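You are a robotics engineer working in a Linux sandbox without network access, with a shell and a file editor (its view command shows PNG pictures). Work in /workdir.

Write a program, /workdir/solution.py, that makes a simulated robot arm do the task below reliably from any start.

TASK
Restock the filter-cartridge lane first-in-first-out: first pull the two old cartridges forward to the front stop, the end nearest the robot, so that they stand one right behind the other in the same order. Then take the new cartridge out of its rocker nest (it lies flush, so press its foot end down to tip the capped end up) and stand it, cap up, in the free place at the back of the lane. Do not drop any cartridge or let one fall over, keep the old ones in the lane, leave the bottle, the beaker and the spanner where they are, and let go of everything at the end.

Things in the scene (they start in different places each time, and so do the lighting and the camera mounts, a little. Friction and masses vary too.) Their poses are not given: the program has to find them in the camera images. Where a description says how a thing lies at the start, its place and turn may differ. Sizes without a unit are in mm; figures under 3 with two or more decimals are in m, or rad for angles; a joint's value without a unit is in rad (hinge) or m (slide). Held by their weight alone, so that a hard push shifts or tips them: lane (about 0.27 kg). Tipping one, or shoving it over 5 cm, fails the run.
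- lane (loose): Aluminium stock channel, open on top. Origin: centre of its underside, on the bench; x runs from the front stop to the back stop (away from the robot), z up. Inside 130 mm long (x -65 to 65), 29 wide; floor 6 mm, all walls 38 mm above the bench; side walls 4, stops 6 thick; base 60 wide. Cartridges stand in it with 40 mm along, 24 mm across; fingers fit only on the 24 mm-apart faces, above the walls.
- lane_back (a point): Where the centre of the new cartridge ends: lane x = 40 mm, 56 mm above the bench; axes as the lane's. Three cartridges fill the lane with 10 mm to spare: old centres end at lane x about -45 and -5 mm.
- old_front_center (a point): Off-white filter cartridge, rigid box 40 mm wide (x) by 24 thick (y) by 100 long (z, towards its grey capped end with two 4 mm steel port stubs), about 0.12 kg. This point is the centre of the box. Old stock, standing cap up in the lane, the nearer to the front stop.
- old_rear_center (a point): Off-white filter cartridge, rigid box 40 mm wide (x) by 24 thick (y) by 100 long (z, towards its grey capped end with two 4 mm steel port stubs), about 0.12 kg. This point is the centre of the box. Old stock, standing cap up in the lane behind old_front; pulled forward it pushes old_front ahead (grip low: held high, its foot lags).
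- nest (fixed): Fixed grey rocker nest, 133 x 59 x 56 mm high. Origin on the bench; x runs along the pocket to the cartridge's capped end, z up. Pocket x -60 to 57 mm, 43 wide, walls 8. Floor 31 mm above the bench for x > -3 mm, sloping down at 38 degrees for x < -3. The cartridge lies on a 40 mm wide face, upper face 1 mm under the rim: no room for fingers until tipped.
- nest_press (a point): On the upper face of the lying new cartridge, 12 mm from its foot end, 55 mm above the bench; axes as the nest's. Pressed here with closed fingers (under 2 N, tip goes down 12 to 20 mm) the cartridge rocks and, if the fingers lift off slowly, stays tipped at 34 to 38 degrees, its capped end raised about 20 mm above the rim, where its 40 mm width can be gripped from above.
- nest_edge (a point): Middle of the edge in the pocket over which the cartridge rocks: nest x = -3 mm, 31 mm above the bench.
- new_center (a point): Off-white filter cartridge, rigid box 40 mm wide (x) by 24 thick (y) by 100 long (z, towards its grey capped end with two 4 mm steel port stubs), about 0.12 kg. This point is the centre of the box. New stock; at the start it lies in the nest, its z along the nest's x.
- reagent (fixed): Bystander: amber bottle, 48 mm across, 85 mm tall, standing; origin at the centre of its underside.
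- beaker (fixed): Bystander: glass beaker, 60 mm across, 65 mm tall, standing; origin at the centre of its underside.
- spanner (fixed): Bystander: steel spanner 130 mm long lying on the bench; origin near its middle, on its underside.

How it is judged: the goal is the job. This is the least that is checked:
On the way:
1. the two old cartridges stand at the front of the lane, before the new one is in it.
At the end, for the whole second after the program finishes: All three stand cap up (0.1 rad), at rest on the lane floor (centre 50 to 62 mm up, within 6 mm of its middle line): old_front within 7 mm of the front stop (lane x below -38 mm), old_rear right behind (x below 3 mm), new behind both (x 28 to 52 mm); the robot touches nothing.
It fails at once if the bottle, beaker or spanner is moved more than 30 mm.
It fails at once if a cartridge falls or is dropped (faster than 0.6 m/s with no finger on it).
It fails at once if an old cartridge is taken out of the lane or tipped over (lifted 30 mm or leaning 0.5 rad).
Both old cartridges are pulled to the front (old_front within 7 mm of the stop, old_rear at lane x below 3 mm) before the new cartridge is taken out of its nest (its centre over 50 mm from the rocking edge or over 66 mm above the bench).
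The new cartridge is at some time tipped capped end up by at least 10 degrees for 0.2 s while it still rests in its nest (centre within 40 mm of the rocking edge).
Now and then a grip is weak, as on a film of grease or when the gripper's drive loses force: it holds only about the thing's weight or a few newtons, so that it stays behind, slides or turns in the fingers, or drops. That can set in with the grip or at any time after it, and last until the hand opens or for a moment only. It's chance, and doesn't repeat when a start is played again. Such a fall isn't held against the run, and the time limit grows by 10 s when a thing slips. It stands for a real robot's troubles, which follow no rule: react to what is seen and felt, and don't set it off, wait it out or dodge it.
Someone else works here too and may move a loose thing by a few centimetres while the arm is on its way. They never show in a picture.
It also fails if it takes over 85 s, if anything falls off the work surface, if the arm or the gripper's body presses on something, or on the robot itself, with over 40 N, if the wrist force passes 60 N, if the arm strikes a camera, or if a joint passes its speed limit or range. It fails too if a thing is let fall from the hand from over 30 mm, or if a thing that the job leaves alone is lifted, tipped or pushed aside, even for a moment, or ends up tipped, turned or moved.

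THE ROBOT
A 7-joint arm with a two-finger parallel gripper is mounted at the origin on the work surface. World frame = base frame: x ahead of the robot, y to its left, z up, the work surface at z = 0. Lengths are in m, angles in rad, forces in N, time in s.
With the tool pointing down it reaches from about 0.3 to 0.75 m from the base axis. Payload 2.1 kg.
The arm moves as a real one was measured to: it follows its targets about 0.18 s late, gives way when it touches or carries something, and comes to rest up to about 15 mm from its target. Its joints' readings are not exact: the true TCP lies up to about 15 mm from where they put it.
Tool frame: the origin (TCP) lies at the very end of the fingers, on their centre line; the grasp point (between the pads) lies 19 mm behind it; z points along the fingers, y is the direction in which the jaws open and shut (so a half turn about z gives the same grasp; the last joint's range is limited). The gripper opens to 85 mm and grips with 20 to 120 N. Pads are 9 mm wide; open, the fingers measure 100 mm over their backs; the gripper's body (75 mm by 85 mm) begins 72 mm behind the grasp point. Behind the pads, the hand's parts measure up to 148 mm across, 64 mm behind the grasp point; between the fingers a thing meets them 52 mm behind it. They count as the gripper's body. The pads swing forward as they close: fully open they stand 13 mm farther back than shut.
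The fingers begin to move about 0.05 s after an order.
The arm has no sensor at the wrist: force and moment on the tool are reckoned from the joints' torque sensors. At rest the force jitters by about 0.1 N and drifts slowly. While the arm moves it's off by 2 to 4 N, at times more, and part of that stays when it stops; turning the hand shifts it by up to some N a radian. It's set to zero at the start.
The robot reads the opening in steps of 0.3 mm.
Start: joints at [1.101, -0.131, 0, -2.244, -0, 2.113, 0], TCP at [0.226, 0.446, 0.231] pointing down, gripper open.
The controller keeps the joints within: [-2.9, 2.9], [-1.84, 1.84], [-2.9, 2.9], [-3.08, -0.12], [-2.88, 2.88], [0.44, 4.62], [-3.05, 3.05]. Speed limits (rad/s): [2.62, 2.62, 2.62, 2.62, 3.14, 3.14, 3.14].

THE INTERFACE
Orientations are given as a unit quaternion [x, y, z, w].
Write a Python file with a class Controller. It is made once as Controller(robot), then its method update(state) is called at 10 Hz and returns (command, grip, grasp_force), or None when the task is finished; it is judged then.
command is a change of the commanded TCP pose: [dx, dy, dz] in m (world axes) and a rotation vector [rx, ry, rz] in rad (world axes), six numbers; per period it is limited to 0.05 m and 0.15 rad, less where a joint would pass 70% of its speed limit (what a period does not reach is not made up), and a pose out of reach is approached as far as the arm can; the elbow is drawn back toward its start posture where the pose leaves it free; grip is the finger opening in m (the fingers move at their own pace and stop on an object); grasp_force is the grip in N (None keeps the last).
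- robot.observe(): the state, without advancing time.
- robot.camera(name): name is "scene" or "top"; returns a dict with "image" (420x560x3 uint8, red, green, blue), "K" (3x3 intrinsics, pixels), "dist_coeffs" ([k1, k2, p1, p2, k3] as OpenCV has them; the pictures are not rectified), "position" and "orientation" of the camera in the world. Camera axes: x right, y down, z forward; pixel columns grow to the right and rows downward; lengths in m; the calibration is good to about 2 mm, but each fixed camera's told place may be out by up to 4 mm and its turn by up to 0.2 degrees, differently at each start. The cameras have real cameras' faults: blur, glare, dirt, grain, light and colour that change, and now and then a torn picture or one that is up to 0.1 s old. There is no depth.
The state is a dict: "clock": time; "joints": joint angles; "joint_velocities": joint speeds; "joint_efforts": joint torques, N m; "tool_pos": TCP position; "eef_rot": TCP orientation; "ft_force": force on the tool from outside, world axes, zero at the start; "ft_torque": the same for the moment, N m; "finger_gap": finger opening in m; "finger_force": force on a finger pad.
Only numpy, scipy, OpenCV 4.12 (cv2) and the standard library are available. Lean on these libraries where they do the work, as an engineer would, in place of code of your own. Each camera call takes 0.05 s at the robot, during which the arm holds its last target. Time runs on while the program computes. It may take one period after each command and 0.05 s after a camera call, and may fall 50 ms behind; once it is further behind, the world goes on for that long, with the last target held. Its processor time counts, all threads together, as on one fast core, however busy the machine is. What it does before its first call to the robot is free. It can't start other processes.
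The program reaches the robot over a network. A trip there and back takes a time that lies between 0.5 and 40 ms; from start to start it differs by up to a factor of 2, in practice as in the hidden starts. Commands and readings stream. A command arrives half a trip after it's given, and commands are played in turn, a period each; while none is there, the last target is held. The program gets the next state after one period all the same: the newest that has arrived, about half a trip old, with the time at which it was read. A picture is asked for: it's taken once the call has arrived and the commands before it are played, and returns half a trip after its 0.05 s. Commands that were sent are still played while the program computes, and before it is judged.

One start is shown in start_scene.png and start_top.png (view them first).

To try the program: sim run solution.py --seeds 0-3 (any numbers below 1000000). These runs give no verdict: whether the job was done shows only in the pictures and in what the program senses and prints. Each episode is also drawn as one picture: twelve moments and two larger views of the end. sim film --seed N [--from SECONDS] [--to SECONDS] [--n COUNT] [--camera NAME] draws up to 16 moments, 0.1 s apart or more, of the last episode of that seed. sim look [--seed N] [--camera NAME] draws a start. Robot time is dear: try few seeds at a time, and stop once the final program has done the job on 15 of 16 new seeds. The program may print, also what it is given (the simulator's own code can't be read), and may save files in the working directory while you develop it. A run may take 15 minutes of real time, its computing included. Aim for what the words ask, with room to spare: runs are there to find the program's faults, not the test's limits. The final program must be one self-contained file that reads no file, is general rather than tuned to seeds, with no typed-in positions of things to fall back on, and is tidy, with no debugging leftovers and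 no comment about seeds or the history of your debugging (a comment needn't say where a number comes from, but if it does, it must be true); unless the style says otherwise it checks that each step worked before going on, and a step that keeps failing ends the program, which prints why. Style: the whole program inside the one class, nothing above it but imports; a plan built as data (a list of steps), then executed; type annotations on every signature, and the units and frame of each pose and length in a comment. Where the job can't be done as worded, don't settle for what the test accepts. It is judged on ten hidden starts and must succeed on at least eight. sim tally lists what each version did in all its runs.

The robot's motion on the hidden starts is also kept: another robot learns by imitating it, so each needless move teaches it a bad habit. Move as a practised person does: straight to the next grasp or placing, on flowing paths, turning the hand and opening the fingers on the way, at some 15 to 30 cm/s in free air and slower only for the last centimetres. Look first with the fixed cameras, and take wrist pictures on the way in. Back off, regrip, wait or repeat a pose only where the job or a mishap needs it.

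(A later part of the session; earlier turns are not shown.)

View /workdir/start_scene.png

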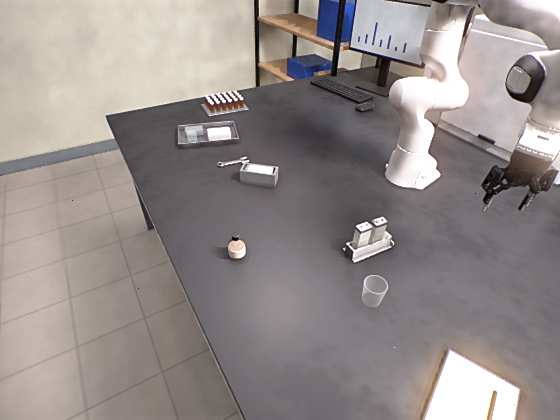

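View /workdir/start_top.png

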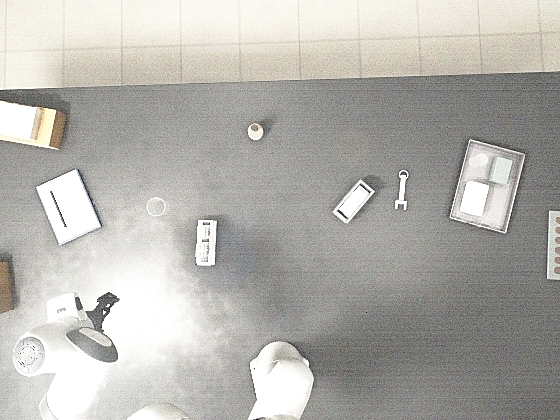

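```bash
cd /workdir; cat > solution.py <<'E'
from typing import Any, Callable, Iterator, Optional

import cv2
import numpy as np
from scipy import sparse
from scipy.spatial.transform import Rotation


class Controller:
    """Restocks the cartridge lane first-in-first-out.

    The new cartridge can leave its nest only held by its 40 mm width, and enter the lane only held by
    its 24 mm thickness, so it is stood on a free spot of the bench in between and gripped anew.

    Seeing: solid models of the hand and the things are drawn into both cameras and fitted to the
    pictures. One Kalman filter holds the things' poses and the errors of the cameras and joint readings.

    Units are m, rad, N and s, and the frame is the world's, unless a comment says otherwise.
    A "pose" is a 4x4 matrix. A "twist" is (shift, rotation vector). An "aim" is a TCP pose as
    (x, y, z, yaw, roll, tilt): turns about z, x, y in that order; all zero points down, jaws along y.
    """

    PERIOD = .1  # s
    TRIES = 4  # attempts at one step before giving up
    GRIP = 80.  # N
    OPEN = .06  # m, finger opening on the way to a grasp
    CLEAR = .135  # m, height at which fingers pass over the standing cartridges
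    FAST, SLOW = .3, .055  # m/s, peak TCP speed in free air and close to contact

    # The arm. Modified Denavit-Hartenberg rows: a (m), d (m), alpha (rad).
    LINKS = ((0, .333, 0), (0, 0, -np.pi / 2), (0, .316, np.pi / 2), (.0825, 0, np.pi / 2),
             (-.0825, .384, -np.pi / 2), (0, 0, np.pi / 2), (.088, 0, np.pi / 2))
    FLANGE, TOOL = .107, .2984  # m, along the last joint's axis from its origin to the flange and the TCP
    # Its measured give: springs and dampers per joint (Nm/rad, Nms/rad) and at the flange (SI, shift then turn).
    SPRINGS = (np.diag([40., 30, 50, 25, 35, 25, 10]), np.diag([400.] * 3 + [15] * 3))
    DAMPERS = (np.diag([4.7, 6, 5.3, 6, 3, 2.5, 1.4]), np.diag([41.] * 3 + [2.1] * 3))
    FRICTION = np.array([.62, 1., .52, 1.1, 1., .41, .5])  # Nm per joint
    LAG = .13  # s by which the servoed TCP trails its reference

    # The filter's state: a twist for each frame, in that frame, then the seven joint offsets.
    CAMERAS = ("scene", "top")
    SLOT = {name: slice(6 * i, 6 * i + 6)
            for i, name in enumerate(CAMERAS + ("hand", "lane", "front", "rear", "nest", "new"))}
    JOINTS = slice(48, 55)
    # Rough brightness against the bench, used only for coarse matching.
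    SHADES = {"black": -.5, "white": 2., "steel": .6, "disc": .4, "button": .2, "alu": 1., "inside": .4,
              "tag": 2., "shell": 2., "cap": 1., "grey": .8, "pit": -.5}

    def __init__(self, robot: Any) -> None:
        self.robot = robot
        self.plan = [
            {"name": "find the lane and the nest", "act": self._survey, "done": self._surveyed},
            {"name": "pull the old cartridges to the front", "act": self._pull, "done": self._pulled},
            {"name": "find the slipped cartridge", "act": self._refind, "done": self._located},
            {"name": "tip the new cartridge up", "act": self._tip, "done": self._tipped},
            {"name": "stand it on the bench", "act": self._stand, "done": self._standing},
            {"name": "set it into the back of the lane", "act": self._shelve, "done": self._shelved},
        ]
        self.run = self._execute()
        self.state: dict = {}

        # Each pose is in its parent's frame, or the world's if it has none; the hand's is a correction
        # in the tool frame.
        self.pose = {name: np.eye(4) for name in self.SLOT}
        self.parent = {"front": "lane", "rear": "lane", "new": "nest"}
        self.known = {"hand"}
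        self.shapes = self._thing_shapes()
        self.offsets = np.zeros(7)  # rad, true joint angles less their readings
        self.cov = np.zeros((55, 55))
        self.cov[self.JOINTS, self.JOINTS] = np.eye(7) * .008 ** 2
        for name in self.CAMERAS:
            self._loosen(name, [.0025] * 3 + [.002] * 3)
        self.lens: dict = {}
        self.room: Callable = np.zeros_like  # bench points (m) -> free distance around them (m)

        self.gap = self.OPEN  # m, ordered finger opening
        self.held = 0.  # m, width of what the fingers hold; 0 if nothing
        self.ref = np.zeros(6)  # aim that the TCP is following
        self.sent = np.eye(4)  # commanded TCP pose, as the joint readings have it
        self.error = np.zeros(6)  # twist from where the TCP is heading to the reference
        self.trim = np.zeros(6)  # twist, integral of that error
        self.drag = np.zeros(7)  # share of each joint's friction that is being overcome, -1 to 1
        self.stride = np.zeros(7)  # rad, last period's step of the reference in joint space

    def update(self, state: dict) -> Optional[tuple]:
        self.state = state
        return next(self.run, None)

    def _execute(self) -> Iterator[tuple]:
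        """Runs the first step whose result does not hold, until all hold."""
        self.sent = self._read_pose()
        self._anchor()
        tries = {step["name"]: 0 for step in self.plan}
        why = ""
        while step := next((s for s in self.plan if not s["done"]()), None):
            if tries[step["name"]] == self.TRIES:
                print(f"Stopped: could not {step['name']}: {why}.")
                return
            tries[step["name"]] += 1
            try:
                yield from step["act"]()
                why = "the pictures do not show it done"
            except RuntimeError as mishap:
                why = str(mishap)
                print(f"Mishap while trying to {step['name']}: {why}.")
                self._anchor()
        yield from self._move(*self._rise(self.CLEAR))
        print("The lane is restocked.")

    # ------------------------------------------------------------------ what each step must achieve

    def _surveyed(self) -> bool:
        return {"lane", "nest"} <= self.known

    def _pulled(self) -> bool:
        return self.pose["front"][0, 3] < -.0405 and self.pose["rear"][0, 3] < .0005  # m, lane x

    def _located(self) -> bool:
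        return "new" in self.known

    def _tipped(self) -> bool:
        return self.parent["new"] != "nest" or self.pose["new"][2, 2] > np.sin(.45)

    def _standing(self) -> bool:
        if self.parent["new"] == "hand":
            return self.held < .03  # m: already held by its thickness
        return self._where("new")[2, 2] > np.cos(.1)

    def _shelved(self) -> bool:
        off = np.abs(self.pose["new"][:3, 3] - (.04, 0, .056))  # m, lane frame
        return self.parent["new"] == "lane" and bool(np.all(off < (.01, .005, .005)))

    # ------------------------------------------------------------------ the steps

    def _survey(self) -> Iterator[tuple]:
        """Finds the nest, the lane and the hand in both cameras, and the free parts of the bench."""
        views = self._pictures(("top", "scene"))
        self.known = {"hand"}
        self._attach("new", "nest", self._rocked(0), (.001, 0, .003, 0, 0, 0))
        for name, x in (("front", -.015), ("rear", .04)):  # m, lane x at which the fit starts
            self._attach(name, "lane", self._tf((x, 0, .056)), (.015, .0012, 0, 0, 0, .03))
        # Two overlapping search windows cover the bench within the arm's reach.
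        guesses = [[self._tf((.53, y, 0), (0, 0, yaw))] for y in (-.17, .17) for yaw in np.arange(-.9, 1, .2)]
        for names in (("nest", "new"), ("lane", "front", "rear")):
            if self._find(views, names, guesses, 70) < .4:
                raise RuntimeError(f"the {names[0]} is not to be seen")
            self._attach(names[0], None, self.pose[names[0]], (.01, .01, 0, 0, 0, .1))
            self.known |= set(names)
        families = [self._family(name) for name in ("hand", "lane", "nest")]
        self._slide([(view, names, self._spot(view, names, 10 if "hand" in names else 5)[1])
                     for view in views for names in families])
        self._register(views, families, 8)
        self._map_room(views[0])
        self._anchor()
        yield from ()

    def _pull(self) -> Iterator[tuple]:
        """Grips the rear cartridge low and draws it forward, which pushes the front one to the stop."""
        def above_rear(height: float) -> np.ndarray:
            return self._aim_at("lane", (*self.pose["rear"][:2, 3], height))

        yield from self._let_go()
        yield from self._move(*self._route(above_rear(.128)))
        self._look("lane")
        yield from self._move(self._leg(above_rear(.122)), self._leg(above_rear(.052), .2))
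        yield from self._grip(.024)
        start = self.pose["rear"][0, 3]  # m, lane x
        draw = np.r_[self._where("lane")[:3, 0] * (-.007 - start), 0, 0, 0]  # 2 mm more than is free
        here = self.ref
        yield from self._move(self._leg(self._up(here, .003)), self._leg(self._up(here + draw, .003), .08),
                              self._leg(here + draw), within=.0015)
        yield from self._let_go()
        front = self.pose["front"][0, 3]
        slots = [[self._tf((min(front, x - .04), 0, .056)), self._tf((x, 0, .056))]
                 for x in np.linspace(-.005, start, 8)]
        for name, pose in zip(("front", "rear"), slots[0]):
            self._attach(name, "lane", pose, (.004, .0015, 0, 0, 0, .04))
        self._loosen("lane", (.003, .002, 0, 0, 0, .02))
        self._look("lane", olds=slots, cameras=("scene",))

    def _tip(self) -> Iterator[tuple]:
        """Presses the foot end down with closed fingers, lifts off slowly and opens beside the raised end."""
        def press(height: float) -> np.ndarray:
            return self._aim_at("nest", (-.038, 0, height))

        yield from self._move(*self._route(press(.11), gap=0), self._leg(press(.064)),
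                              self._leg(press(.038), self.SLOW), within=.003, until=self._feeler(5))
        self._attach("new", "nest", self._rocked(.63), (.001, .002, .003, .05, 0, 0))
        ready = self._side_grasp()[0]
        ready[:3] = self._apply(self._where("nest"), (-.008, 0, .073))
        yield from self._move(self._leg(press(.064), self.SLOW, blend=.1), self._leg(ready, .07, self.OPEN))
        self._look("nest")

    def _stand(self) -> Iterator[tuple]:
        """Grips the capped end, swings the cartridge upright on the way to a free spot and sets it down."""
        if not self.held:
            grasp, width = self._side_grasp()
            if np.linalg.norm(grasp[:3] - self.ref[:3]) > .05:
                yield from self._move(*self._route(self._up(grasp, .045), gap=self.OPEN + .01))
                self._look("nest" if self.parent["new"] else "new")
                grasp, width = self._side_grasp()
            yield from self._move(self._leg(self._up(grasp, .008), .1), self._leg(grasp, self.SLOW))
            yield from self._take(width)
        spot, facing = self._free_spot()
        high = self._upright(spot, .095, facing)
        lift = self._rise(high[2] - .02) if np.linalg.norm(high[:2] - self.ref[:2]) > .03 else []
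        over = [self._leg(high)] if lift else []
        yield from self._move(*lift, *over, self._leg(self._upright(spot, .022, facing)))
        for _ in range(self.TRIES):
            self._look("hand")
            lean = np.arccos(min(self._where("new")[2, 2], 1))
            if lean < .12:
                break
            yield from self._move(self._leg(self._upright(spot, .022, facing)))
        else:
            raise RuntimeError("the cartridge keeps turning in the fingers")
        yield from self._set_down(self._upright(spot, 0, facing), 0)
        pose = self._where("new")
        self._attach("new", None, self._tf((*pose[:2, 3], .05), (0, 0, self._yaw(pose))), (.002, .002, 0, 0, 0, .04))
        yield from self._let_go(.08)

    def _shelve(self) -> Iterator[tuple]:
        """Grips the standing cartridge by its thickness and lowers it behind the old ones."""
        def slot(foot: float) -> np.ndarray:  # aim that puts the cartridge's foot at this height in the free place
            x = (self.pose["rear"][0, 3] + .02 + .065) / 2
            pose = self._where("lane") @ self._tf((x, 0, foot + .05))
            if pose[:3, 0] @ self._where("new")[:3, 0] < 0:
                pose = pose @ self._tf(rotvec=(0, 0, np.pi))
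            return self._aim_of(pose @ np.linalg.inv(self.pose["new"]))

        if not self.held:
            grasp = self._aim_at("new", (0, 0, .014))
            if np.linalg.norm(grasp[:2] - self.ref[:2]) > .015 or self.ref[2] > .11:
                yield from self._move(*self._route(self._up(grasp, .06), gap=self.OPEN))
            else:
                yield from self._move(self._leg(grasp))
            self._look("lane" if self.parent["new"] else "new", cameras=("scene",))
            grasp = self._aim_at("new", (0, 0, .014))
            yield from self._move(self._leg(np.r_[grasp[:2], self.ref[2], grasp[3:]], gap=.045), self._leg(grasp))
            yield from self._take(.024)
        for _ in range(self.TRIES):
            yield from self._move(*self._rise(slot(.115)[2]), self._leg(slot(.12)))
            self._look("lane")
            if np.linalg.norm((slot(.12) - self.ref) * (1, 1, .3, .1, .1, .1)) < .012:
                break
        yield from self._move(self._leg(slot(.11)), self._leg(slot(.05), .2), within=.001)
        yield from self._set_down(slot(0.006), .006)
        pose = np.linalg.inv(self._where("lane")) @ self._where("new")
        self._attach("new", "lane", self._tf((pose[0, 3], 0, .056)), (.003, .0015, .003, .03, .03, .04))
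        yield from self._let_go(.05)
        yield from self._move(*self._rise(self.CLEAR))
        self._look("lane", cameras=("scene",))

    def _refind(self) -> Iterator[tuple]:
        """Finds the new cartridge after it has slipped from the fingers."""
        lost = self._where("new")[:3, 3]
        yield from self._let_go()
        aside = np.r_[self.ref[:2] * (1 - .17 / np.linalg.norm(self.ref[:2])), .22, self.ref[3], 0, 0]
        yield from self._move(*self._rise(self.CLEAR), self._leg(aside))
        views = self._pictures(("top", "scene"))
        found = []
        for parent, poses in (("nest", [self._rocked(angle) for angle in (0, .3, .63)]),
                              ("lane", [self._tf((x, 0, .056)) for x in (.036, .044)])):
            if np.linalg.norm(self._where(parent)[:2, 3] - lost[:2]) < .08:
                self.parent["new"] = parent
                self.known.add("new")
                found.append((self._search(views, ("new",), [[pose] for pose in poses], 2), parent, self.pose["new"]))
                self.known.remove("new")
        self.parent["new"] = None
        rests = ((.05, (0, 0, 0)), (.012, (np.pi / 2, 0, 0)), (.02, (0, np.pi / 2, 0)))  # centre height (m), turn
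        guesses = [[self._tf((*lost[:2], z), (0, 0, yaw)) @ self._tf(rotvec=turn)]
                   for z, turn in rests for yaw in np.arange(0, np.pi, np.pi / 14)]
        found.append((self._find(views, ("new",), guesses, 60), None, self.pose["new"]))
        score, parent, pose = max(found, key=lambda f: f[0])
        if score < .4:
            raise RuntimeError("it is not to be seen")
        self.known.add("new")
        self._attach("new", parent, pose, [.003] * 3 + [.05] * 3)
        self._register(views, [("new",)], 6)

    # ------------------------------------------------------------------ grasps and places

    def _aim_at(self, name: str, point: Any) -> np.ndarray:
        """Aim pointing down at a point (m, in the thing's frame), with the jaws along the thing's y."""
        pose = self._where(name)
        return np.r_[self._apply(pose, point), (self._yaw(pose) + np.pi / 2) % np.pi - np.pi / 2, 0, 0]

    def _rocked(self, angle: float) -> np.ndarray:
        """Pose of the new cartridge in the nest's frame when tipped by this angle over the rocking edge."""
        return (self._tf((-.003, 0, .031), (0, -angle, 0)) @ self._tf((.003, 0, .012), (0, np.pi / 2, 0))
                @ self._tf(rotvec=(0, 0, np.pi / 2)))

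    def _side_grasp(self) -> tuple[np.ndarray, float]:
        """Aim for the capped end of the tipped or lying cartridge, and the width (m) it is gripped by."""
        pose = self._where("new")
        axis = pose[:3, 2]
        point = pose[:3, 3] + .03 * axis
        point[2] = max(point[2] - .004, .0605 if self.parent["new"] == "nest" else .007)
        along = axis[:2] / np.linalg.norm(axis[:2])
        # The hand leans over the cap as far as reach allows, so that it leans less when it stands it up.
        for lean in np.linspace(.4, 0, 9) * np.arccos(axis[2]):
            if .36 < np.linalg.norm(point[:2] + self.TOOL * np.sin(lean) * along) < .74:
                break
        sign = 1 if along @ point[:2] > 0 else -1
        aim = np.r_[point, np.arctan2(sign * along[1], sign * along[0]), 0, sign * lean]
        return aim, .04 if abs(pose[2, 0]) < abs(pose[2, 1]) else .024

    def _upright(self, spot: np.ndarray, foot: float, facing: float) -> np.ndarray:
        """Aim that holds the cartridge upright over a spot, foot at a height, fingers toward the azimuth facing."""
        hand, held = self._where("hand"), self._where("new")
        erect = Rotation.align_vectors([(0, 0, 1)], [held[:3, 2]])[0]
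        fingers = erect.apply(hand[:3, 2])
        jaws = erect.apply(hand[:3, 1])
        turn = facing - np.pi / 2 - np.arctan2(jaws[1], jaws[0])
        if np.cross(jaws, fingers)[2] > 0:
            turn += np.pi
        motion = self._tf(rotvec=(Rotation.from_rotvec((0, 0, turn)) * erect).as_rotvec())
        return self._aim_of(self._tf((*spot, foot + .05)) @ motion @ self._tf(-held[:3, 3]) @ hand)

    def _free_spot(self) -> tuple[np.ndarray, float]:
        """A clear spot (m) for the regrip on the way to the lane, and the azimuth for the fingers there."""
        def beside(pose: np.ndarray, x0: float, x1: float, points: np.ndarray) -> np.ndarray:
            local = (points - pose[:2, 3]) @ pose[:2, :2]
            return np.hypot(local[..., 0] - np.clip(local[..., 0], x0, x1), local[..., 1])

        lane, nest, source = self._where("lane"), self._where("nest"), self._where("new")[:2, 3]
        spots = np.mgrid[.3:.7:.01, -.35:.35:.01].reshape(2, -1).T
        shares = np.linspace(0, 1, 6)[:, None, None]
        eye = self.pose["scene"][:2, 3] - spots
        sight = spots + shares * .12 * eye / np.linalg.norm(eye, axis=1, keepdims=True)
        hand = spots - shares * .15 * lane[:2, 1]
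        way = spots + shares * (source - spots)
        reach = np.linalg.norm(spots, axis=1)
        margins = [reach - .42, .66 - reach, self.room(spots) - .06, self.room(hand[2]) - .02,
                   beside(nest, -.06, .06, spots) - .09, beside(lane, -.06, .06, spots) - .09,
                   beside(nest, -.06, .06, sight[:4]).min(0) - .05, beside(lane, -.06, .02, sight).min(0) - .05,
                   beside(lane, -.06, .02, hand).min(0) - .1, beside(lane, -.06, .02, way).min(0) - .09]
        cost = (np.linalg.norm(spots - source, axis=1) - 30 * np.minimum(margins, 0).sum(0)
                + 1.3 * np.linalg.norm(spots - self._apply(lane, (.04, 0, 0))[:2], axis=1))
        return spots[np.argmin(cost)], self._yaw(lane) + np.pi / 2

    def _grip(self, width: float) -> Iterator[tuple]:
        """Closes on something this wide (m), the arm giving way to it."""
        self.gap, last = 0., 1.
        for tick in range(15):
            yield np.zeros(6), self.gap, self.GRIP
            if tick > 1 and last - self.state["finger_gap"] < .0005:
                break
            last = self.state["finger_gap"]
        self._anchor()
        if abs(self.state["finger_gap"] - width) > .005:
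            yield from self._let_go()
            raise RuntimeError("the fingers did not close on the cartridge")
        self.held = width

    def _take(self, width: float) -> Iterator[tuple]:
        """Grips the new cartridge, which the jaws centre and square, and ties it to the hand."""
        yield from self._grip(width)
        pose = np.linalg.inv(self._where("hand")) @ self._where("new")
        across = 0 if width > .03 else 1
        square = Rotation.align_vectors([(0, np.sign(pose[1, across]), 0)], [pose[:3, across]])[0]
        pose[:3, :3] = square.as_matrix() @ pose[:3, :3]
        pose[1, 3] = 0
        sigmas = np.array([.003, .003, .003, .004, .004, .004])
        sigmas[across], sigmas[3 + across] = .0003, .04 if width > .03 else .02
        self._attach("new", "hand", pose, sigmas)

    def _let_go(self, gap: float = OPEN) -> Iterator[tuple]:
        """Opens the fingers to this gap (m) if they are closed on something."""
        if self.gap == 0:
            self.gap, self.held = gap, 0.
            for _ in range(8):
                if self.state["finger_gap"] > gap - .012:
                    break
                yield np.zeros(6), self.gap, self.GRIP
            self._anchor()

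    def _set_down(self, aim: np.ndarray, floor: float) -> Iterator[tuple]:
        """Lowers the held cartridge toward an aim until it is felt to rest on a floor at this height (m)."""
        touched = yield from self._move(self._leg(self._up(aim, .005), self.SLOW), self._leg(self._up(aim, -.012), .025),
                                        until=self._feeler(3))
        self._anchor()
        if not touched:
            raise RuntimeError("no floor was felt under the cartridge")
        if self.ref[2] - aim[2] > .012:
            raise RuntimeError("the cartridge caught on something")

    # ------------------------------------------------------------------ motion

    def _leg(self, aim: np.ndarray, speed: float = FAST, gap: Optional[float] = None, blend: float = .3) -> dict:
        """A leg of a path: its end, peak speed (m/s), finger opening (m) and overlap with the next leg (s)."""
        return {"aim": aim, "speed": speed, "gap": gap, "blend": blend}

    @staticmethod
    def _up(aim: np.ndarray, rise: float) -> np.ndarray:
        return aim + (0, 0, rise, 0, 0, 0)

    def _rise(self, height: float) -> list[dict]:
        """The leg straight up to this TCP height (m), if the TCP is lower."""
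        return [self._leg(self._up(self.ref, height - self.ref[2]))] if self.ref[2] < height - .01 else []

    def _route(self, aim: np.ndarray, gap: Optional[float] = None) -> list[dict]:
        """Legs that lift the empty hand clear and bring it to an aim from above."""
        over = [self._leg(self._up(aim, self.CLEAR - aim[2]), gap=gap)] if aim[2] < .105 else []
        return self._rise(self.CLEAR) + over + [self._leg(aim, gap=gap)]

    def _feeler(self, force: float) -> Callable[[], bool]:
        """A test for the hand being held up from below by this force (N) on its way down."""
        seen: list[float] = []

        def touched() -> bool:
            seen.append(self.state["ft_force"][2])
            push = seen[-1] - np.median(seen[-9:-2] or seen)
            return len(seen) > 3 and (push > 2 * force or push > force and self.error[2] < -.0012)
        return touched

    def _move(self, *legs: dict, within: float = .002, until: Optional[Callable[[], bool]] = None) -> Iterator[tuple]:
        """Flows through the legs and settles to within a distance (m). Returns whether `until` cut it short."""
        start, spans, end, overlap = self.ref, [], 0., 0.
        for previous, leg in zip([start] + [leg["aim"] for leg in legs], legs):
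            step = leg["aim"] - previous
            length, turn = np.linalg.norm(step[:3]), np.linalg.norm(step[3:])
            time = max(1.5 * length / leg["speed"], np.sqrt(length / .2), 1.25 * turn, np.sqrt(turn / .9), .2)
            begin = end - min(overlap, time / 2)
            spans.append((begin, time, step, end, leg["gap"]))
            end, overlap = begin + time, min(leg["blend"], time / 2)
        calm = self.state["ft_force"]
        for clock in np.arange(self.PERIOD, end + 1.2 if legs else 0, self.PERIOD):
            aim = start
            for begin, time, step, free, gap in spans:
                share = np.clip((clock - begin) / time, 0, 1)
                aim = aim + step * share ** 2 * (3 - 2 * share)
                if gap is not None and clock > free:
                    self.gap = gap
            yield self._servo(aim), self.gap, self.GRIP
            if self.held and self.state["finger_gap"] < self.held - .006:
                self.held = 0.
                if self.parent["new"] == "hand":
                    self._attach("new", None, self._where("new"), np.zeros(6))
                    self.known.remove("new")
                raise RuntimeError("the cartridge slipped from the fingers")
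            if until and until():
                self._anchor()
                return True
            if np.linalg.norm(self.state["ft_force"] - calm) > 22:
                raise RuntimeError("the hand met something")
            miss = np.linalg.norm(self._twist(self._pose_of(aim), self._where("hand"))[:3])
            speed = np.linalg.norm(self._jacobian(self.TOOL)[:3] @ self.state["joint_velocities"])
            if clock > end + self.PERIOD and miss < within and speed < .012:
                break
        return False

    def _servo(self, aim: np.ndarray) -> np.ndarray:
        """The command (twist) that makes the true TCP follow an aim despite the arm's lag and friction."""
        here, target = self._where("hand"), self._pose_of(aim)
        tool, flange = self._jacobian(self.TOOL), self._jacobian(self.FLANGE)
        inverse = np.linalg.pinv(tool, 1e-2)
        spring, damper = (joint + flange.T @ end @ flange for joint, end in (self.SPRINGS, self.DAMPERS))
        inertia = 2.8 * tool[:3].T @ tool[:3] + .27 * np.eye(7)
        self.error = self._twist(self._pose_of(self.ref), here) - self.LAG * tool @ self.state["joint_velocities"]
        miss, stride = inverse @ self.error, inverse @ self._twist(target, self._pose_of(self.ref))
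        urge = np.tanh((stride + .27 * miss) / .0054)
        self.drag = urge + (1 - np.abs(urge)) * self.drag
        torque = (self.FRICTION * self.drag + .47 * spring @ miss + (damper - self.LAG * spring) @ stride / self.PERIOD
                  + inertia @ (stride - self.stride) / self.PERIOD ** 2)
        speed = np.linalg.norm(tool[:3] @ self.state["joint_velocities"])
        self.trim += .09 * self.error / (1 + (speed / .05) ** 2)
        self.ref, self.stride = aim, stride
        wanted = self._nudged(target @ np.linalg.inv(here) @ self._read_pose(),
                              tool @ np.linalg.solve(spring, torque) + self.trim)
        command = self._twist(wanted, self.sent)
        command /= max(1, np.linalg.norm(command[:3]) / .049, np.linalg.norm(command[3:]) / .148)
        self.sent = self._nudged(self.sent, command)
        return command

    def _anchor(self) -> None:
        """Makes the TCP's present pose the reference."""
        self.ref = self._aim_of(self._where("hand"))
        self.stride = np.zeros(7)

    # ------------------------------------------------------------------ geometry

    @staticmethod
    def _tf(position: Any = (0, 0, 0), rotvec: Any = (0, 0, 0)) -> np.ndarray:
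        pose = np.eye(4)
        pose[:3, :3] = cv2.Rodrigues(np.array(rotvec, float))[0]
        pose[:3, 3] = position
        return pose

    @staticmethod
    def _apply(pose: np.ndarray, points: Any) -> np.ndarray:
        return np.asarray(points) @ pose[:3, :3].T + pose[:3, 3]

    @staticmethod
    def _yaw(pose: np.ndarray) -> float:
        return float(np.arctan2(pose[1, 0], pose[0, 0]))

    @staticmethod
    def _twist(goal: np.ndarray, pose: np.ndarray) -> np.ndarray:
        """Shift and turn, in world axes, that take a pose to a goal."""
        return np.r_[goal[:3, 3] - pose[:3, 3], Rotation.from_matrix(goal[:3, :3] @ pose[:3, :3].T).as_rotvec()]

    def _nudged(self, pose: np.ndarray, twist: np.ndarray) -> np.ndarray:
        return self._tf(pose[:3, 3] + twist[:3], twist[3:]) @ self._tf(-pose[:3, 3]) @ pose

    def _pose_of(self, aim: np.ndarray) -> np.ndarray:
        return self._tf(aim[:3], Rotation.from_euler("ZXY", aim[3:]).as_rotvec()) @ np.diag([1, -1, -1, 1])

    @staticmethod
    def _aim_of(pose: np.ndarray) -> np.ndarray:
        return np.r_[pose[:3, 3], Rotation.from_matrix(pose[:3, :3] * (1, -1, -1)).as_euler("ZXY")]

    @staticmethod
    def _adjoint(pose: np.ndarray) -> np.ndarray:
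        """Matrix that takes a twist in a pose's own frame to the frame that the pose is given in."""
        x, y, z = pose[:3, 3]
        out = np.zeros((6, 6))
        out[:3, :3] = out[3:, 3:] = pose[:3, :3]
        out[:3, 3:] = np.array([[0, -z, y], [z, 0, -x], [-y, x, 0]]) @ pose[:3, :3]
        return out

    def _read_pose(self) -> np.ndarray:
        """The TCP's pose as the joint readings have it."""
        return self._tf(self.state["tool_pos"], Rotation.from_quat(self.state["eef_rot"]).as_rotvec())

    def _links(self) -> np.ndarray:
        """Poses of the seven joints and of the TCP, with the joint offsets taken into account."""
        pose, out = np.eye(4), []
        for (a, d, alpha), angle in zip(self.LINKS, self.state["joints"] + self.offsets):
            pose = pose @ self._tf((a, 0, 0), (alpha, 0, 0)) @ self._tf((0, 0, d), (0, 0, angle))
            out.append(pose)
        return np.array(out + [pose @ self._tf((0, 0, self.TOOL))])

    def _jacobian(self, length: float) -> np.ndarray:
        """Twist per joint angle of the point this far (m) along the last joint's axis."""
        links = self._links()[:7]
        axes, origins = links[:, :3, 2], links[:, :3, 3]
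        return np.hstack([np.cross(axes, origins[6] + length * axes[6] - origins), axes]).T

    # ------------------------------------------------------------------ the filter

    def _frame(self, name: str) -> tuple[np.ndarray, np.ndarray]:
        """A frame's pose in the world, and its twist about the world's origin per entry of the state."""
        base, jacobian = np.eye(4), np.zeros((6, len(self.cov)))
        if name == "hand":
            links = self._links()
            base, axes = links[7], links[:7, :3, 2]
            jacobian[:, self.JOINTS] = np.hstack([np.cross(links[:7, :3, 3], axes), axes]).T
        elif self.parent.get(name):
            base, jacobian = self._frame(self.parent[name])
        pose = base @ self.pose[name]
        jacobian[:, self.SLOT[name]] = self._adjoint(pose)
        return pose, jacobian

    def _where(self, name: str) -> np.ndarray:
        return self._frame(name)[0]

    def _family(self, name: str) -> tuple:
        """A thing and those that it carries."""
        return (name, *(child for child, parent in self.parent.items() if parent == name and child in self.known))

    def _loosen(self, name: str, sigmas: Any) -> None:
        """Adds doubt (a twist's standard deviations, in the frame itself) to a frame."""
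        self.cov[self.SLOT[name], self.SLOT[name]] += np.diag(np.square(sigmas))

    def _attach(self, name: str, parent: Optional[str], pose: np.ndarray, sigmas: Any) -> None:
        """Starts a thing afresh at a pose in its parent's frame."""
        self.parent[name], self.pose[name] = parent, pose
        self.cov[self.SLOT[name]] = self.cov[:, self.SLOT[name]] = 0
        self._loosen(name, sigmas)

    def _shift(self, step: np.ndarray) -> None:
        self.offsets = self.offsets + step[self.JOINTS]
        self.pose = {name: pose @ self._tf(*step[self.SLOT[name]].reshape(2, 3)) for name, pose in self.pose.items()}

    def _slide(self, spots: list[tuple[dict, tuple, np.ndarray]]) -> None:
        """Makes the likeliest change of the state that shifts things in views by so many pixels."""
        rows = []
        for view, names, _ in spots:
            camera, sway = self._frame(view["name"])
            centre = self._outline(names).mean(0)
            x, y, z = self._apply(np.linalg.inv(camera), centre)
            motion = self._adjoint(self._tf(-centre))[:3] @ (self._frame(names[0])[1] - sway)
            rows.append(view["K"][0, 0] / z * np.array([[1, 0, -x / z], [0, 1, -y / z]]) @ camera[:3, :3].T @ motion)
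        rows, shifts = np.vstack(rows), np.hstack([spot[2] for spot in spots])
        self._shift(self.cov @ rows.T @ np.linalg.solve(rows @ self.cov @ rows.T + np.eye(len(rows)), shifts))

    def _register(self, views: list[dict], families: list[tuple], rounds: int) -> None:
        """Iterated Kalman update from the fit of the drawn models to the pictures."""
        total, unit = np.zeros(len(self.cov)), np.eye(len(self.cov))
        for _ in range(rounds):
            info, pull = map(sum, zip(*[self._compare(view, names) for view in views for names in families]))
            gain = np.linalg.inv(unit + self.cov @ info)
            step = gain @ (self.cov @ pull - total)
            self._shift(step)
            total += step
            if step @ info @ step < 3:
                break
        cov = gain @ self.cov
        self.cov = (cov + cov.T) / 2

    # ------------------------------------------------------------------ looking

    def _look(self, name: str, olds: Optional[list] = None, cameras: tuple = CAMERAS) -> None:
        """Measures the hand, what it holds and the named thing. `olds`: poses the old cartridges may have."""
        views = self._pictures(cameras)
        self._loosen("hand", [.0006] * 3 + [.0015] * 3)
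        self._slide([(view, ("hand",), self._spot(view, ("hand",), 4)[1]) for view in views])
        if name in ("lane", "new"):
            self._loosen(name, (.001, .001, 0, 0, 0, .005))
            turned = [[self.pose[name] @ self._tf(rotvec=(0, 0, yaw))] for yaw in np.linspace(-.45, .45, 7)]
            if olds:
                self._track(views, ("front", "rear"), olds, 2, (.004, 0, 0, 0, 0, 0))
            else:
                self._track(views, self._family(name), turned, 24, (.005, .005, 0, 0, 0, .08))
        if name == "nest":
            self._search(views, ("new",), [[self._rocked(angle)] for angle in (0, .3, .63)], 1)
        if self.parent["new"] == "hand":
            held = self.pose["new"]
            pads = self._tf((0, 0, -.012))  # m, tool frame
            slipped = [[pads @ self._tf(rotvec=(0, turn, 0)) @ np.linalg.inv(pads) @ held @ self._tf((0, 0, -slide))]
                       for turn in np.linspace(-.6, .6, 9) for slide in (0, .008, .016, .026)]
            self._track(views, ("new",), slipped, 1, np.abs(np.r_[held[0, :3] * .004 + held[2, :3] * .004, held[1, :3] * .08]))
        self._register(views, [self._family(root) for root in dict.fromkeys(("hand", name))], 5)
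        self._anchor()

    def _track(self, views: list[dict], names: tuple, guesses: list, radius: int, sigmas: Any) -> None:
        """Checks that things are where they are thought to be; if not, searches among the guesses."""
        score, shift = self._spot(views[0], names, max(radius, 12))
        if score < .45 or np.abs(shift).max() > 1:
            if self._search(views[:1], names, guesses, radius) < .3:
                if names == ("new",) and not self.held:
                    self.known.remove("new")
                raise RuntimeError(f"the {names[0]} is not where it should be")
            for name in names[:len(guesses[0])]:
                self._loosen(name, sigmas)

    def _find(self, views: list[dict], names: tuple, guesses: list, radius: int) -> float:
        """Searches widely for things, disregarding the edges of everything already known."""
        blanked = []
        for view in views:
            taken = self._render(view, np.zeros(2, int), np.array(view["detail"].shape[::-1]), 1)["label"] > 0
            free = cv2.dilate(taken.astype(np.uint8), np.ones((3, 3))) == 0
            blanked.append({**view, "edges": view["edges"] * free[..., None]})
        known, self.known = self.known, set(names)
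        score = self._search(blanked, names, guesses, radius)
        self.known = known
        return score

    def _search(self, views: list[dict], names: tuple, guesses: list, radius: int) -> float:
        """Adopts the guess (poses of the first names) that matches best and returns its score, 0 to 1.

        A thing that rests on the bench is also slid over it by up to `radius` pixels of the first view.
        """
        def tried(guess: list, using: list[dict], reach: int) -> tuple[float, list]:
            self.pose.update(zip(names, guess))
            spots = [self._spot(view, names, reach) for view in using]
            if not self.parent.get(names[0]):
                camera, centre = self.pose[using[0]["name"]], self._outline(names).mean(0)
                pixel = using[0]["K"] @ self._apply(np.linalg.inv(camera), centre)
                ray = camera[:3, :3] @ np.linalg.solve(using[0]["K"], pixel / pixel[2] + (*spots[0][1], 0))
                guess = [self._tf(camera[:3, 3] + ray * (centre[2] - camera[2, 3]) / ray[2] - centre) @ guess[0]]
            return float(np.mean([spot[0] for spot in spots])), guess

        found = sorted((tried(guess, views[:1], radius) for guess in guesses), key=lambda f: -f[0])
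        if len(views) > 1:
            found = [tried(guess, views, min(radius, 5)) for _, guess in found[:4]]
        score, best = max(found, key=lambda f: f[0])
        self.pose.update(zip(names, best))
        return score

    def _map_room(self, view: dict) -> None:
        """Notes, from the top view, how far each point of the bench is from anything that stands on it."""
        strength = np.abs(cv2.GaussianBlur(view["detail"], (0, 0), 1))
        _, labels, stats, _ = cv2.connectedComponentsWithStats(
            (strength > max(.2, 6 * np.median(strength))).astype(np.uint8))
        busy = (stats[labels, cv2.CC_STAT_AREA] > 25) & (labels > 0)
        distance = cv2.distanceTransform((~busy).astype(np.uint8), cv2.DIST_L2, 3)

        def room(points: np.ndarray) -> np.ndarray:
            seen = self._apply(np.linalg.inv(self.pose["top"]), np.c_[points, np.zeros(len(points))]) @ view["K"].T
            u, v = np.clip(seen[:, :2] / seen[:, 2:], 0, np.array(distance.shape[::-1]) - 1).astype(int).T
            return distance[v, u] * seen[:, 2] / view["K"][0, 0]
        self.room = room

    # ------------------------------------------------------------------ pictures (pixels, rectified)

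    def _pictures(self, cameras: tuple) -> list[dict]:
        shots = [self.robot.camera(name) for name in cameras]
        self.state = self.robot.observe()
        self.shapes["hand"] = self._hand_shape()
        views = []
        for name, shot in zip(cameras, shots):
            if name not in self.lens:
                self.lens[name] = cv2.initUndistortRectifyMap(shot["K"], shot["dist_coeffs"], None, shot["K"],
                                                              shot["image"].shape[1::-1], cv2.CV_32FC1)
                self.pose[name] = self._tf(shot["position"], Rotation.from_quat(shot["orientation"]).as_rotvec())
            grey = cv2.cvtColor(shot["image"], cv2.COLOR_RGB2GRAY).astype(np.float32)
            grey = cv2.remap(grey, *self.lens[name], cv2.INTER_CUBIC, borderMode=cv2.BORDER_REPLICATE)
            grey = np.sqrt(np.maximum(grey, 0) + 10)
            views.append({"name": name, "K": shot["K"], "grey": grey, "detail": self._band(grey), "edges": self._edges(grey)})
        return views

    @staticmethod
    def _band(image: np.ndarray) -> np.ndarray:
        """The image without its grain and without its slow changes of light."""
        return cv2.GaussianBlur(image, (5, 5), .9) - cv2.blur(image, (9, 9))

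    @staticmethod
    def _edges(image: np.ndarray, floor: float = 0) -> np.ndarray:
        """Edge directions as doubled-angle vectors, of length near 1 where the contrast beats the noise."""
        smooth = cv2.GaussianBlur(image, (5, 5), .8)
        gx, gy = cv2.Sobel(smooth, -1, 1, 0), cv2.Sobel(smooth, -1, 0, 1)
        power = gx * gx + gy * gy
        power += floor or 4 * float(np.median(power[::5, ::5])) + 1
        return cv2.merge([(gx * gx - gy * gy) / power, 2 * gx * gy / power])

    def _outline(self, names: tuple) -> np.ndarray:
        """Corners of the things' models, in the world."""
        return np.vstack([self._apply(self._where(name), np.vstack(
            [solid["points"] for solid in self.shapes[name] if solid["material"] != "hidden"])) for name in names])

    def _window(self, view: dict, names: tuple, margin: int) -> tuple[np.ndarray, np.ndarray]:
        """Two opposite corners of the part of a view that shows the things."""
        points = self._apply(np.linalg.inv(self.pose[view["name"]]), self._outline(names)) @ view["K"].T
        pixels = points[:, :2] / points[:, 2:]
        size = np.array(view["detail"].shape[::-1])
        low = np.clip(pixels.min(0).astype(int) - margin, 0, size - 16)
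        return low, np.clip(pixels.max(0).astype(int) + margin + 1, low + 16, size)

    def _render(self, view: dict, low: np.ndarray, high: np.ndarray, fine: int) -> dict:
        """Draws all known things into a window, `fine` times oversampled: face numbers and inverse depth (1/m)."""
        size = (high - low) * fine
        lens = np.array([[fine, 0, (.5 - low[0]) * fine - .5], [0, fine, (.5 - low[1]) * fine - .5], [0, 0, 1]]) @ view["K"]
        rays = np.linalg.inv(lens)
        label, near = np.zeros(size[::-1], np.int32), np.zeros(size[::-1], np.float32)
        faces = [("", "", np.zeros(3))]
        for name in sorted(self.known):
            pose = np.linalg.inv(self.pose[view["name"]]) @ self._where(name)
            for solid in self.shapes[name]:
                points = self._apply(pose, solid["points"]) @ lens.T
                pixels = points[:, :2] / points[:, 2:]
                u0, v0 = np.maximum(pixels.min(0).astype(int), 0)
                u1, v1 = np.minimum(pixels.max(0).astype(int) + 2, size)
                if u1 <= u0 or v1 <= v0:
                    continue
                normals = solid["normals"] @ pose[:3, :3].T
                distances = np.sum(normals * self._apply(pose, solid["anchors"]), 1)
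                seen = np.flatnonzero(distances < -1e-3)
                # OpenCV fills a polygon's border too, so the corners are drawn in a little.
                corners = np.rint((pixels - .4 * np.sign(pixels - pixels.mean(0)) - (u0, v0)) * 16).astype(np.int32)
                patch = np.zeros((v1 - v0, u1 - u0), np.uint8)
                for number, face in enumerate(seen, 1):
                    cv2.fillConvexPoly(patch, corners[solid["faces"][face]], number, shift=4)
                planes = np.zeros((3, 256), np.float32)
                planes[:, 1:len(seen) + 1] = (normals[seen] @ rays / distances[seen, None]).T
                a, b, c = (cv2.LUT(patch, row) for row in planes)
                closeness = a * np.arange(u0, u1, dtype=np.float32) + b * np.arange(v0, v1, dtype=np.float32)[:, None] + c
                closeness = np.minimum(closeness, np.float32(1 / points[:, 2].min()))
                front = closeness > near[v0:v1, u0:u1]
                np.copyto(near[v0:v1, u0:u1], closeness, where=front)
                np.add(patch, np.int32(len(faces) - 1), out=label[v0:v1, u0:u1], where=front)
                faces += [(name, solid["material"], normal) for normal in normals[seen]]
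        owner, material, normal = map(np.array, zip(*faces))
        return {"label": label, "near": near, "rays": rays, "owner": owner, "material": material, "normal": normal}

    def _spot(self, view: dict, names: tuple, radius: int) -> tuple[float, np.ndarray]:
        """Best match, 0 to 1, of the things' drawn edges within a radius, and its shift (pixels)."""
        low, high = self._window(view, names, 3)
        drawn = self._render(view, low, high, 2)
        shade = np.array([self.SHADES.get(m, 0) for m in drawn["material"]]) * (1 + drawn["normal"] @ (.25, -.4, 0))
        layers = np.stack([shade, np.isin(drawn["owner"], names), drawn["material"] == "hidden"], 1).astype(np.float32)
        layers = cv2.resize(layers[drawn["label"]], None, fx=.5, fy=.5, interpolation=cv2.INTER_AREA)
        _, own, hidden = cv2.split(cv2.dilate(layers, np.ones((5, 5))))
        template = self._edges(layers[..., 0].copy(), .5) * ((own > 0) & (hidden == 0))[..., None]
        start = np.maximum(low - radius, 0)
        area = view["edges"][start[1]:high[1] + radius, start[0]:high[0] + radius]
        _, score, _, peak = cv2.minMaxLoc(cv2.matchTemplate(area, template, cv2.TM_CCORR))
        return score / (float(np.sum(template ** 2)) + 30), (start + peak - low) * (score > 0)

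    def _compare(self, view: dict, names: tuple) -> tuple[np.ndarray, np.ndarray]:
        """Normal equations, in the filter's state, for fitting the drawn things to a picture."""
        fine = 3
        low, high = self._window(view, names, 5)
        width, height = high - low
        drawn = self._render(view, low, high, fine)
        label, near, material = drawn["label"], drawn["near"], drawn["material"]
        cells = label.reshape(height, fine, width, fine).transpose(0, 2, 1, 3).ravel()
        cover = sparse.csr_array((np.full(cells.size, 1 / fine ** 2, np.float32), cells,
                                  np.arange(0, cells.size + 1, fine ** 2)), (width * height, len(material)))
        own, hidden = (cv2.dilate((cover @ faces).reshape(height, width), np.ones((5, 5))) > 0
                       for faces in (np.isin(drawn["owner"], names), material == "hidden"))
        mask = np.pad((own & ~hidden)[2:-2, 2:-2], 2).astype(np.float32)

        # Each material's brightness is fitted as a linear function of the face's normal.
        lighting = np.c_[np.ones(len(material)), drawn["normal"]]
        basis = np.hstack([lighting * (material == kind)[:, None] for kind in np.unique(material)]).astype(np.float32)
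        layers = self._band((cover @ basis).reshape(height, width, -1)).reshape(width * height, -1)
        detail, weight = view["detail"][low[1]:high[1], low[0]:high[0]], mask
        for _ in range(2):
            weighted = layers.T * weight.ravel()
            shades = np.linalg.solve(weighted @ layers + .02 * np.eye(len(weighted)), weighted @ detail.ravel())
            error = detail - (layers @ shades.astype(np.float32)).reshape(height, width)
            spread = float(np.sum(mask * error ** 2) / (mask.sum() + 1)) + 1e-4
            weight = mask / (.3 + .7 * cv2.GaussianBlur(error ** 2, (9, 9), 2) / spread)
        shade = basis @ shades

        # The drawing changes only at its edges, each of which moves with the nearer of its two faces.
        frames = [self._frame(name) for name in names]
        camera, sway = self._frame(view["name"])
        poses = np.linalg.inv(camera) @ np.array([pose for pose, _ in frames])
        index = np.array([names.index(owner) if owner in names else -1 for owner in drawn["owner"]])
        flow = np.zeros((height * width, len(names), 6), np.float32)
        for axis, (du, dv) in enumerate(((1, 0), (0, 1))):
            v, u = np.nonzero(label[:label.shape[0] - dv, :label.shape[1] - du] != label[dv:, du:])
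            first, second = label[v, u], label[v + dv, u + du]
            body = index[np.where(near[v, u] > near[v + dv, u + du], first, second)]
            closeness = np.maximum(near[v, u], near[v + dv, u + du])
            ray = np.c_[u, v, np.ones(len(u))] @ drawn["rays"].T
            gain = (shade[first] - shade[second]) * view["K"][axis, axis] * closeness / fine * (body >= 0)
            push = (np.eye(3)[axis] - ray[:, axis:axis + 1] * (0, 0, 1)) * gain[:, None]
            twist = np.hstack([push, np.cross(ray / closeness[:, None] - poses[body, :3, 3], push)])
            twist = ((twist.reshape(-1, 2, 3) @ poses[body, :3, :3]).reshape(-1, 6) / 2).astype(np.float32)
            np.add.at(flow, (v // fine * width + u // fine, body), twist)
            np.add.at(flow, ((v + dv) // fine * width + (u + du) // fine, body), twist)
        flow = self._band(flow.reshape(height, width, -1)).reshape(height * width, -1)

        # Neighbouring pixels err alike, and no model is trusted beyond 0.4 mm and 0.004 rad.
        weighted = flow.T * (weight.ravel() / spread / 12)
        info, pull = (weighted @ flow).astype(float), weighted @ error.ravel()
        doubt = np.linalg.inv(np.eye(len(info)) + info * np.tile([.0004 ** 2] * 3 + [.004 ** 2] * 3, len(names)))
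        chain = np.vstack([self._adjoint(np.linalg.inv(pose)) @ (jacobian - sway) for pose, jacobian in frames])
        return chain.T @ doubt @ info @ chain, chain.T @ doubt @ pull

    # ------------------------------------------------------------------ models (mm, in each thing's own frame)

    @staticmethod
    def _solid(material: str, first: Any, second: Any) -> dict:
        """The convex solid between two rings of corners (mm); it is stored in m."""
        count = len(first)
        points = np.vstack([first, second]) / 1000
        ring = np.arange(count)
        after = np.roll(ring, -1)
        sides = np.stack([ring, after, after + count, ring + count], 1)
        corners = points[np.vstack([sides[:, :3], np.array([0, count // 3, 2 * count // 3]) + [[0], [count]]])]
        normals = np.cross(corners[:, 1] - corners[:, 0], corners[:, 2] - corners[:, 0])
        normals /= np.linalg.norm(normals, axis=1, keepdims=True)
        normals *= np.sign(np.sum(normals * (corners[:, 0] - points.mean(0)), 1, keepdims=True))
        return {"material": material, "points": points, "faces": [*sides, ring, ring + count],
                "normals": normals, "anchors": corners[:, 0]}

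    def _slab(self, material: str, x0: float, x1: float, outline: list) -> dict:
        """A (y, z) outline drawn out along x."""
        return self._solid(material, *[[(x, y, z) for y, z in outline] for x in (x0, x1)])

    def _box(self, material: str, x0: float, x1: float, y0: float, y1: float, z0: float, z1: float) -> dict:
        return self._slab(material, x0, x1, [(y0, z0), (y1, z0), (y1, z1), (y0, z1)])

    def _rod(self, material: str, start: Any, end: Any, radius: float, sides: int = 18) -> dict:
        angles = np.arange(sides) * 2 * np.pi / sides
        ring = radius * np.c_[np.cos(angles), np.sin(angles)] @ np.linalg.svd(np.subtract([end], [start]))[2][1:]
        return self._solid(material, start + ring, end + ring)

    def _thing_shapes(self) -> dict[str, list]:
        cartridge = [self._box("shell", -20, 20, -12, 12, -50, 40.7), self._box("cap", -20, 20, -12, 12, 40.7, 50)]
        lane = [self._box("alu", -71, 71, -30, 30, 0, 6), self._box("inside", -65, 65, -14.5, 14.5, 5, 6.5),
                self._box("tag", -73, -71, -31, 31, 4, 21)]
        nest = [self._box("pit", -60, 57, -21.5, 21.5, 1, 2), self._box("pit", -3, 57, -21.5, 21.5, 2, 31)]
        for side in (-1, 1):
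            cartridge.append(self._box("steel", side * 7.5, side * 12.5, -2.5, 2.5, 50, 54))
            lane += [self._box("alu", -71, 71, side * 14.5, side * 18.5, 6, 38),
                     self._box("inside", -65, 65, side * 14.2, side * 14.5, 6, 37),
                     self._box("alu", side * 65, side * 71, -14.5, 14.5, 6, 38),
                     self._box("inside", side * 64.7, side * 65, -14.5, 14.5, 6, 37)]
            nest += [self._box("grey", -68, 65, side * 21.5, side * 29.5, 0, 56),
                     self._box("pit", -60, 57, side * 21.2, side * 21.5, 2, 53),
                     self._box("grey", side * 58.5 - 1.5, side * 66.5 - 1.5, -21.5, 21.5, 0, 56),
                     self._box("pit", side * 58.2 - 1.5, side * 58.5 - 1.5, -21.5, 21.5, 2, 53)]
        return {"lane": lane, "nest": nest, "front": cartridge, "rear": cartridge, "new": cartridge}

    def _hand_shape(self) -> list[dict]:
        """Gripper and wrist as they stand now, in the tool frame; the rest of the arm only hides things."""
        solids = [self._rod("white", (0, 0, -256), (0, 0, -198.6), 44),
                  self._rod("steel", (0, 0, -198.6), (0, 0, -187), 31.5),
                  self._rod("black", (0, 0, -187), (0, 0, -137.5), 37.5),
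                  self._slab("black", -9, 9, [(-36, -139), (36, -139), (41, -124), (17, -90), (-17, -90), (-41, -124)])]

        # Each finger is a parallelogram linkage; its points are written y + zj.
        half, link = 500 * self.state["finger_gap"], 37 + 43j
        swung = complex(half - 5.5, np.sqrt(abs(link) ** 2 - (half - 5.5) ** 2))
        inner, outer = 12.9 - 118.5j, 30.6 - 123.7j
        knuckle, joint = outer + (31.2 - 2.8j) * swung / link, outer + (36.4 + 42.8j) * swung / link
        tip = swung.imag - abs(link)
        for side in (-1, 1):
            for start, end, depth in ((inner, inner + swung, 12.4), (outer, knuckle, 6),
                                      (knuckle, joint, 12), (joint, inner + swung, 6.8)):
                unit = 6 * (end - start) / abs(end - start)
                bar = [start + unit * (-.7 + 1j), start + unit * (-.7 - 1j), end + unit * (.7 - 1j), end + unit * (.7 + 1j)]
                solids.append(self._slab("black", -depth, depth, [(side * c.real, c.imag) for c in bar]))
            solids += [self._box("black", -6.8, 6.8, side * (half + 7.5), side * (half + 13), tip - 58, tip - 23.7),
                       self._box("steel", -4.5, 4.5, side * (half + 1), side * (half + 7.5), tip - 53, tip),
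                       self._box("black", -4.5, 4.5, side * half, side * (half + 1), tip - 48, tip)]

        # The handle on the wrist and its buttons, as sections: radius, half width, z from and to.
        diagonal = self._tf(rotvec=(0, 0, np.pi / 4))
        for material, *sections in (("white", (28, 35.9, -237.1, -200), (86.7, 30, -218.4, -202.2)),
                                    ("button", (54.7, 9.8, -230.1, -215), (62.2, 9.8, -227.3, -215)),
                                    ("button", (46.9, 34, -227.4, -203.7), (73.9, 32, -220.1, -203.7))):
            solids.append(self._solid(material, *[self._apply(diagonal, [(r, -w, a), (r, w, a), (r, w, b), (r, -w, b)])
                                                  for r, w, a, b in sections]))

        # The wrist's barrel and the slanting disc on top of it, as rings: x, z, radius, slant.
        wrist = self._tf(rotvec=(0, 0, -self.state["joints"][6]))
        turn = np.arange(18) * np.pi / 9
        rings = [self._apply(wrist, np.c_[x + r * np.cos(turn), r * np.sin(turn),
                                          z + slant * (np.cos(turn) + .1 * np.cos(2 * turn))])
                 for x, z, r, slant in ((0, -256, 43.1, 0), (-.4, -289.8, 45.3, 0), (1, -337.2, 42.5, 0),
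                                        (.6, -367.9, 37.1, 8.3), (.8, -367.9, 34.6, 7.7), (.8, -368.9, 34.6, 7.7))]
        solids += [self._solid("white", *rings[i:i + 2]) for i in range(3)] + [self._solid("disc", *rings[4:])]

        links = self._links()
        links = np.linalg.inv(links[7]) @ links
        links[:, :3, 3] *= 1000
        return solids + [self._rod("hidden", *ends, radius, 8) for ends, radius in (
            (self._apply(wrist, [(-30, 0, -298), (-140, 0, -298)]), 62),
            (self._apply(links[5], [(0, 0, -130), (0, 0, 75)]), 62),
            ((self._apply(links[4], (0, 45, 0)), links[3, :3, 3]), 85),
            ((links[3, :3, 3], links[1, :3, 3]), 95))]
E
cat > dev/wrap.py <<'E'


_Base = Controller
class Controller(_Base):
    def __init__(self, robot):
        import copy,time
        outer=self;self.shots=[];self.log=[];self.looks=[];self.events=[]
        class Rb:
            def camera(s,n):
                c=robot.camera(n);outer.shots.append((n,c));return c
            def observe(s): return robot.observe()
        super().__init__(Rb())
        for st in self.plan:
            def wrap(st=st,f=st['act']):
                def g():
                    self.say('STEP',st['name']);yield from f()
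                return g
            st['act']=wrap()
    def say(self,*a):
        s='%.1f '%self.state['clock']+' '.join(str(x) for x in a);self.events.append(s);print(s)
    def snap(self):
        return dict(state=self.state,pose=dict(self.pose),parent=dict(self.parent),known=set(self.known),offsets=self.offsets.copy(),cov=self.cov.copy(),held=self.held,ref=self.ref.copy())
    def _pictures(self,cams):
        self.shots=[];v=super()._pictures(cams);self.looks.append(dict(shots=self.shots,before=self.snap()));return v
    def _register(self,views,fam,rounds):
        super()._register(views,fam,rounds);L=self.looks[-1];L['after']=self.snap();L['fam']=fam
        r=lambda x:np.round(np.asarray(x)*1e3,1).tolist()
        b=L['before']['pose']
        self.say('  look',[f[0] for f in fam],'hand',r(self._where('hand')[:3,3]-self.state['tool_pos']),'dlane',r(self.pose['lane'][:2,3]-b['lane'][:2,3]),'old',r(self.pose['front'][:2,3]),r(self.pose['rear'][:2,3]),'new',self.parent['new'],r(self.pose['new'][:3,3]),'d',r(self._twist(self.pose['new'],b['new'])),'up %.2f'%np.arccos(min(1,self._where('new')[2,2])))
    def _search(self,views,names,guesses,radius):
        s=super()._search(views,names,guesses,radius)
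        if len(self.looks)>1 and len(guesses)>3:self.say('  search',names,'%.2f'%s)
        return s
    def _take(self,w):
        a=np.linalg.inv(self._where('hand'))@self._where('new');yield from super()._take(w)
        self.say('  took gap %.1f F %.0f'%(self.state['finger_gap']*1e3,self.state['finger_force']))
    def _set_down(self,aim,floor):
        try: yield from super()._set_down(aim,floor)
        finally: self.say('  touch',np.round((self.ref-aim)[:3]*1e3,1))
    def update(self,s):
        import pickle,traceback
        try: c=super().update(s)
        except Exception: traceback.print_exc();print(traceback.format_exc());c=None
        self.log.append((s,c,self.ref.copy(),self._where('hand'),self.error.copy(),self.trim.copy()))
        if c is None or s['clock']>83:
            key='%.5f'%self.looks[0]['shots'][0][1]['position'][0];print('KEY',key)
            pickle.dump(dict(log=self.log,looks=self.looks,events=self.events),open('/workdir/data/r_%s.pkl'%key,'wb'));return None
        return c
E
cat > dev/go.sh <<'E'
#!/bin/bash
cd /workdir; cat solution.py dev/wrap.py > dev/run.py; sim run dev/run.py --seeds $1 > /tmp/o 2>&1; grep -v KEY /tmp/o
python3 - <<'P'
import re,os
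for blk in re.split(r'(?=seed \d+: )',open('/tmp/o').read()):
    m=re.match(r'seed (\d+):.*?KEY ([\d.]+)',blk,re.S)
    if m: os.rename(f'data/r_{m[2]}.pkl',f'data/run{m[1]}.pkl')
P
E
chmod +x dev/go.sh; dev/go.sh 1
```

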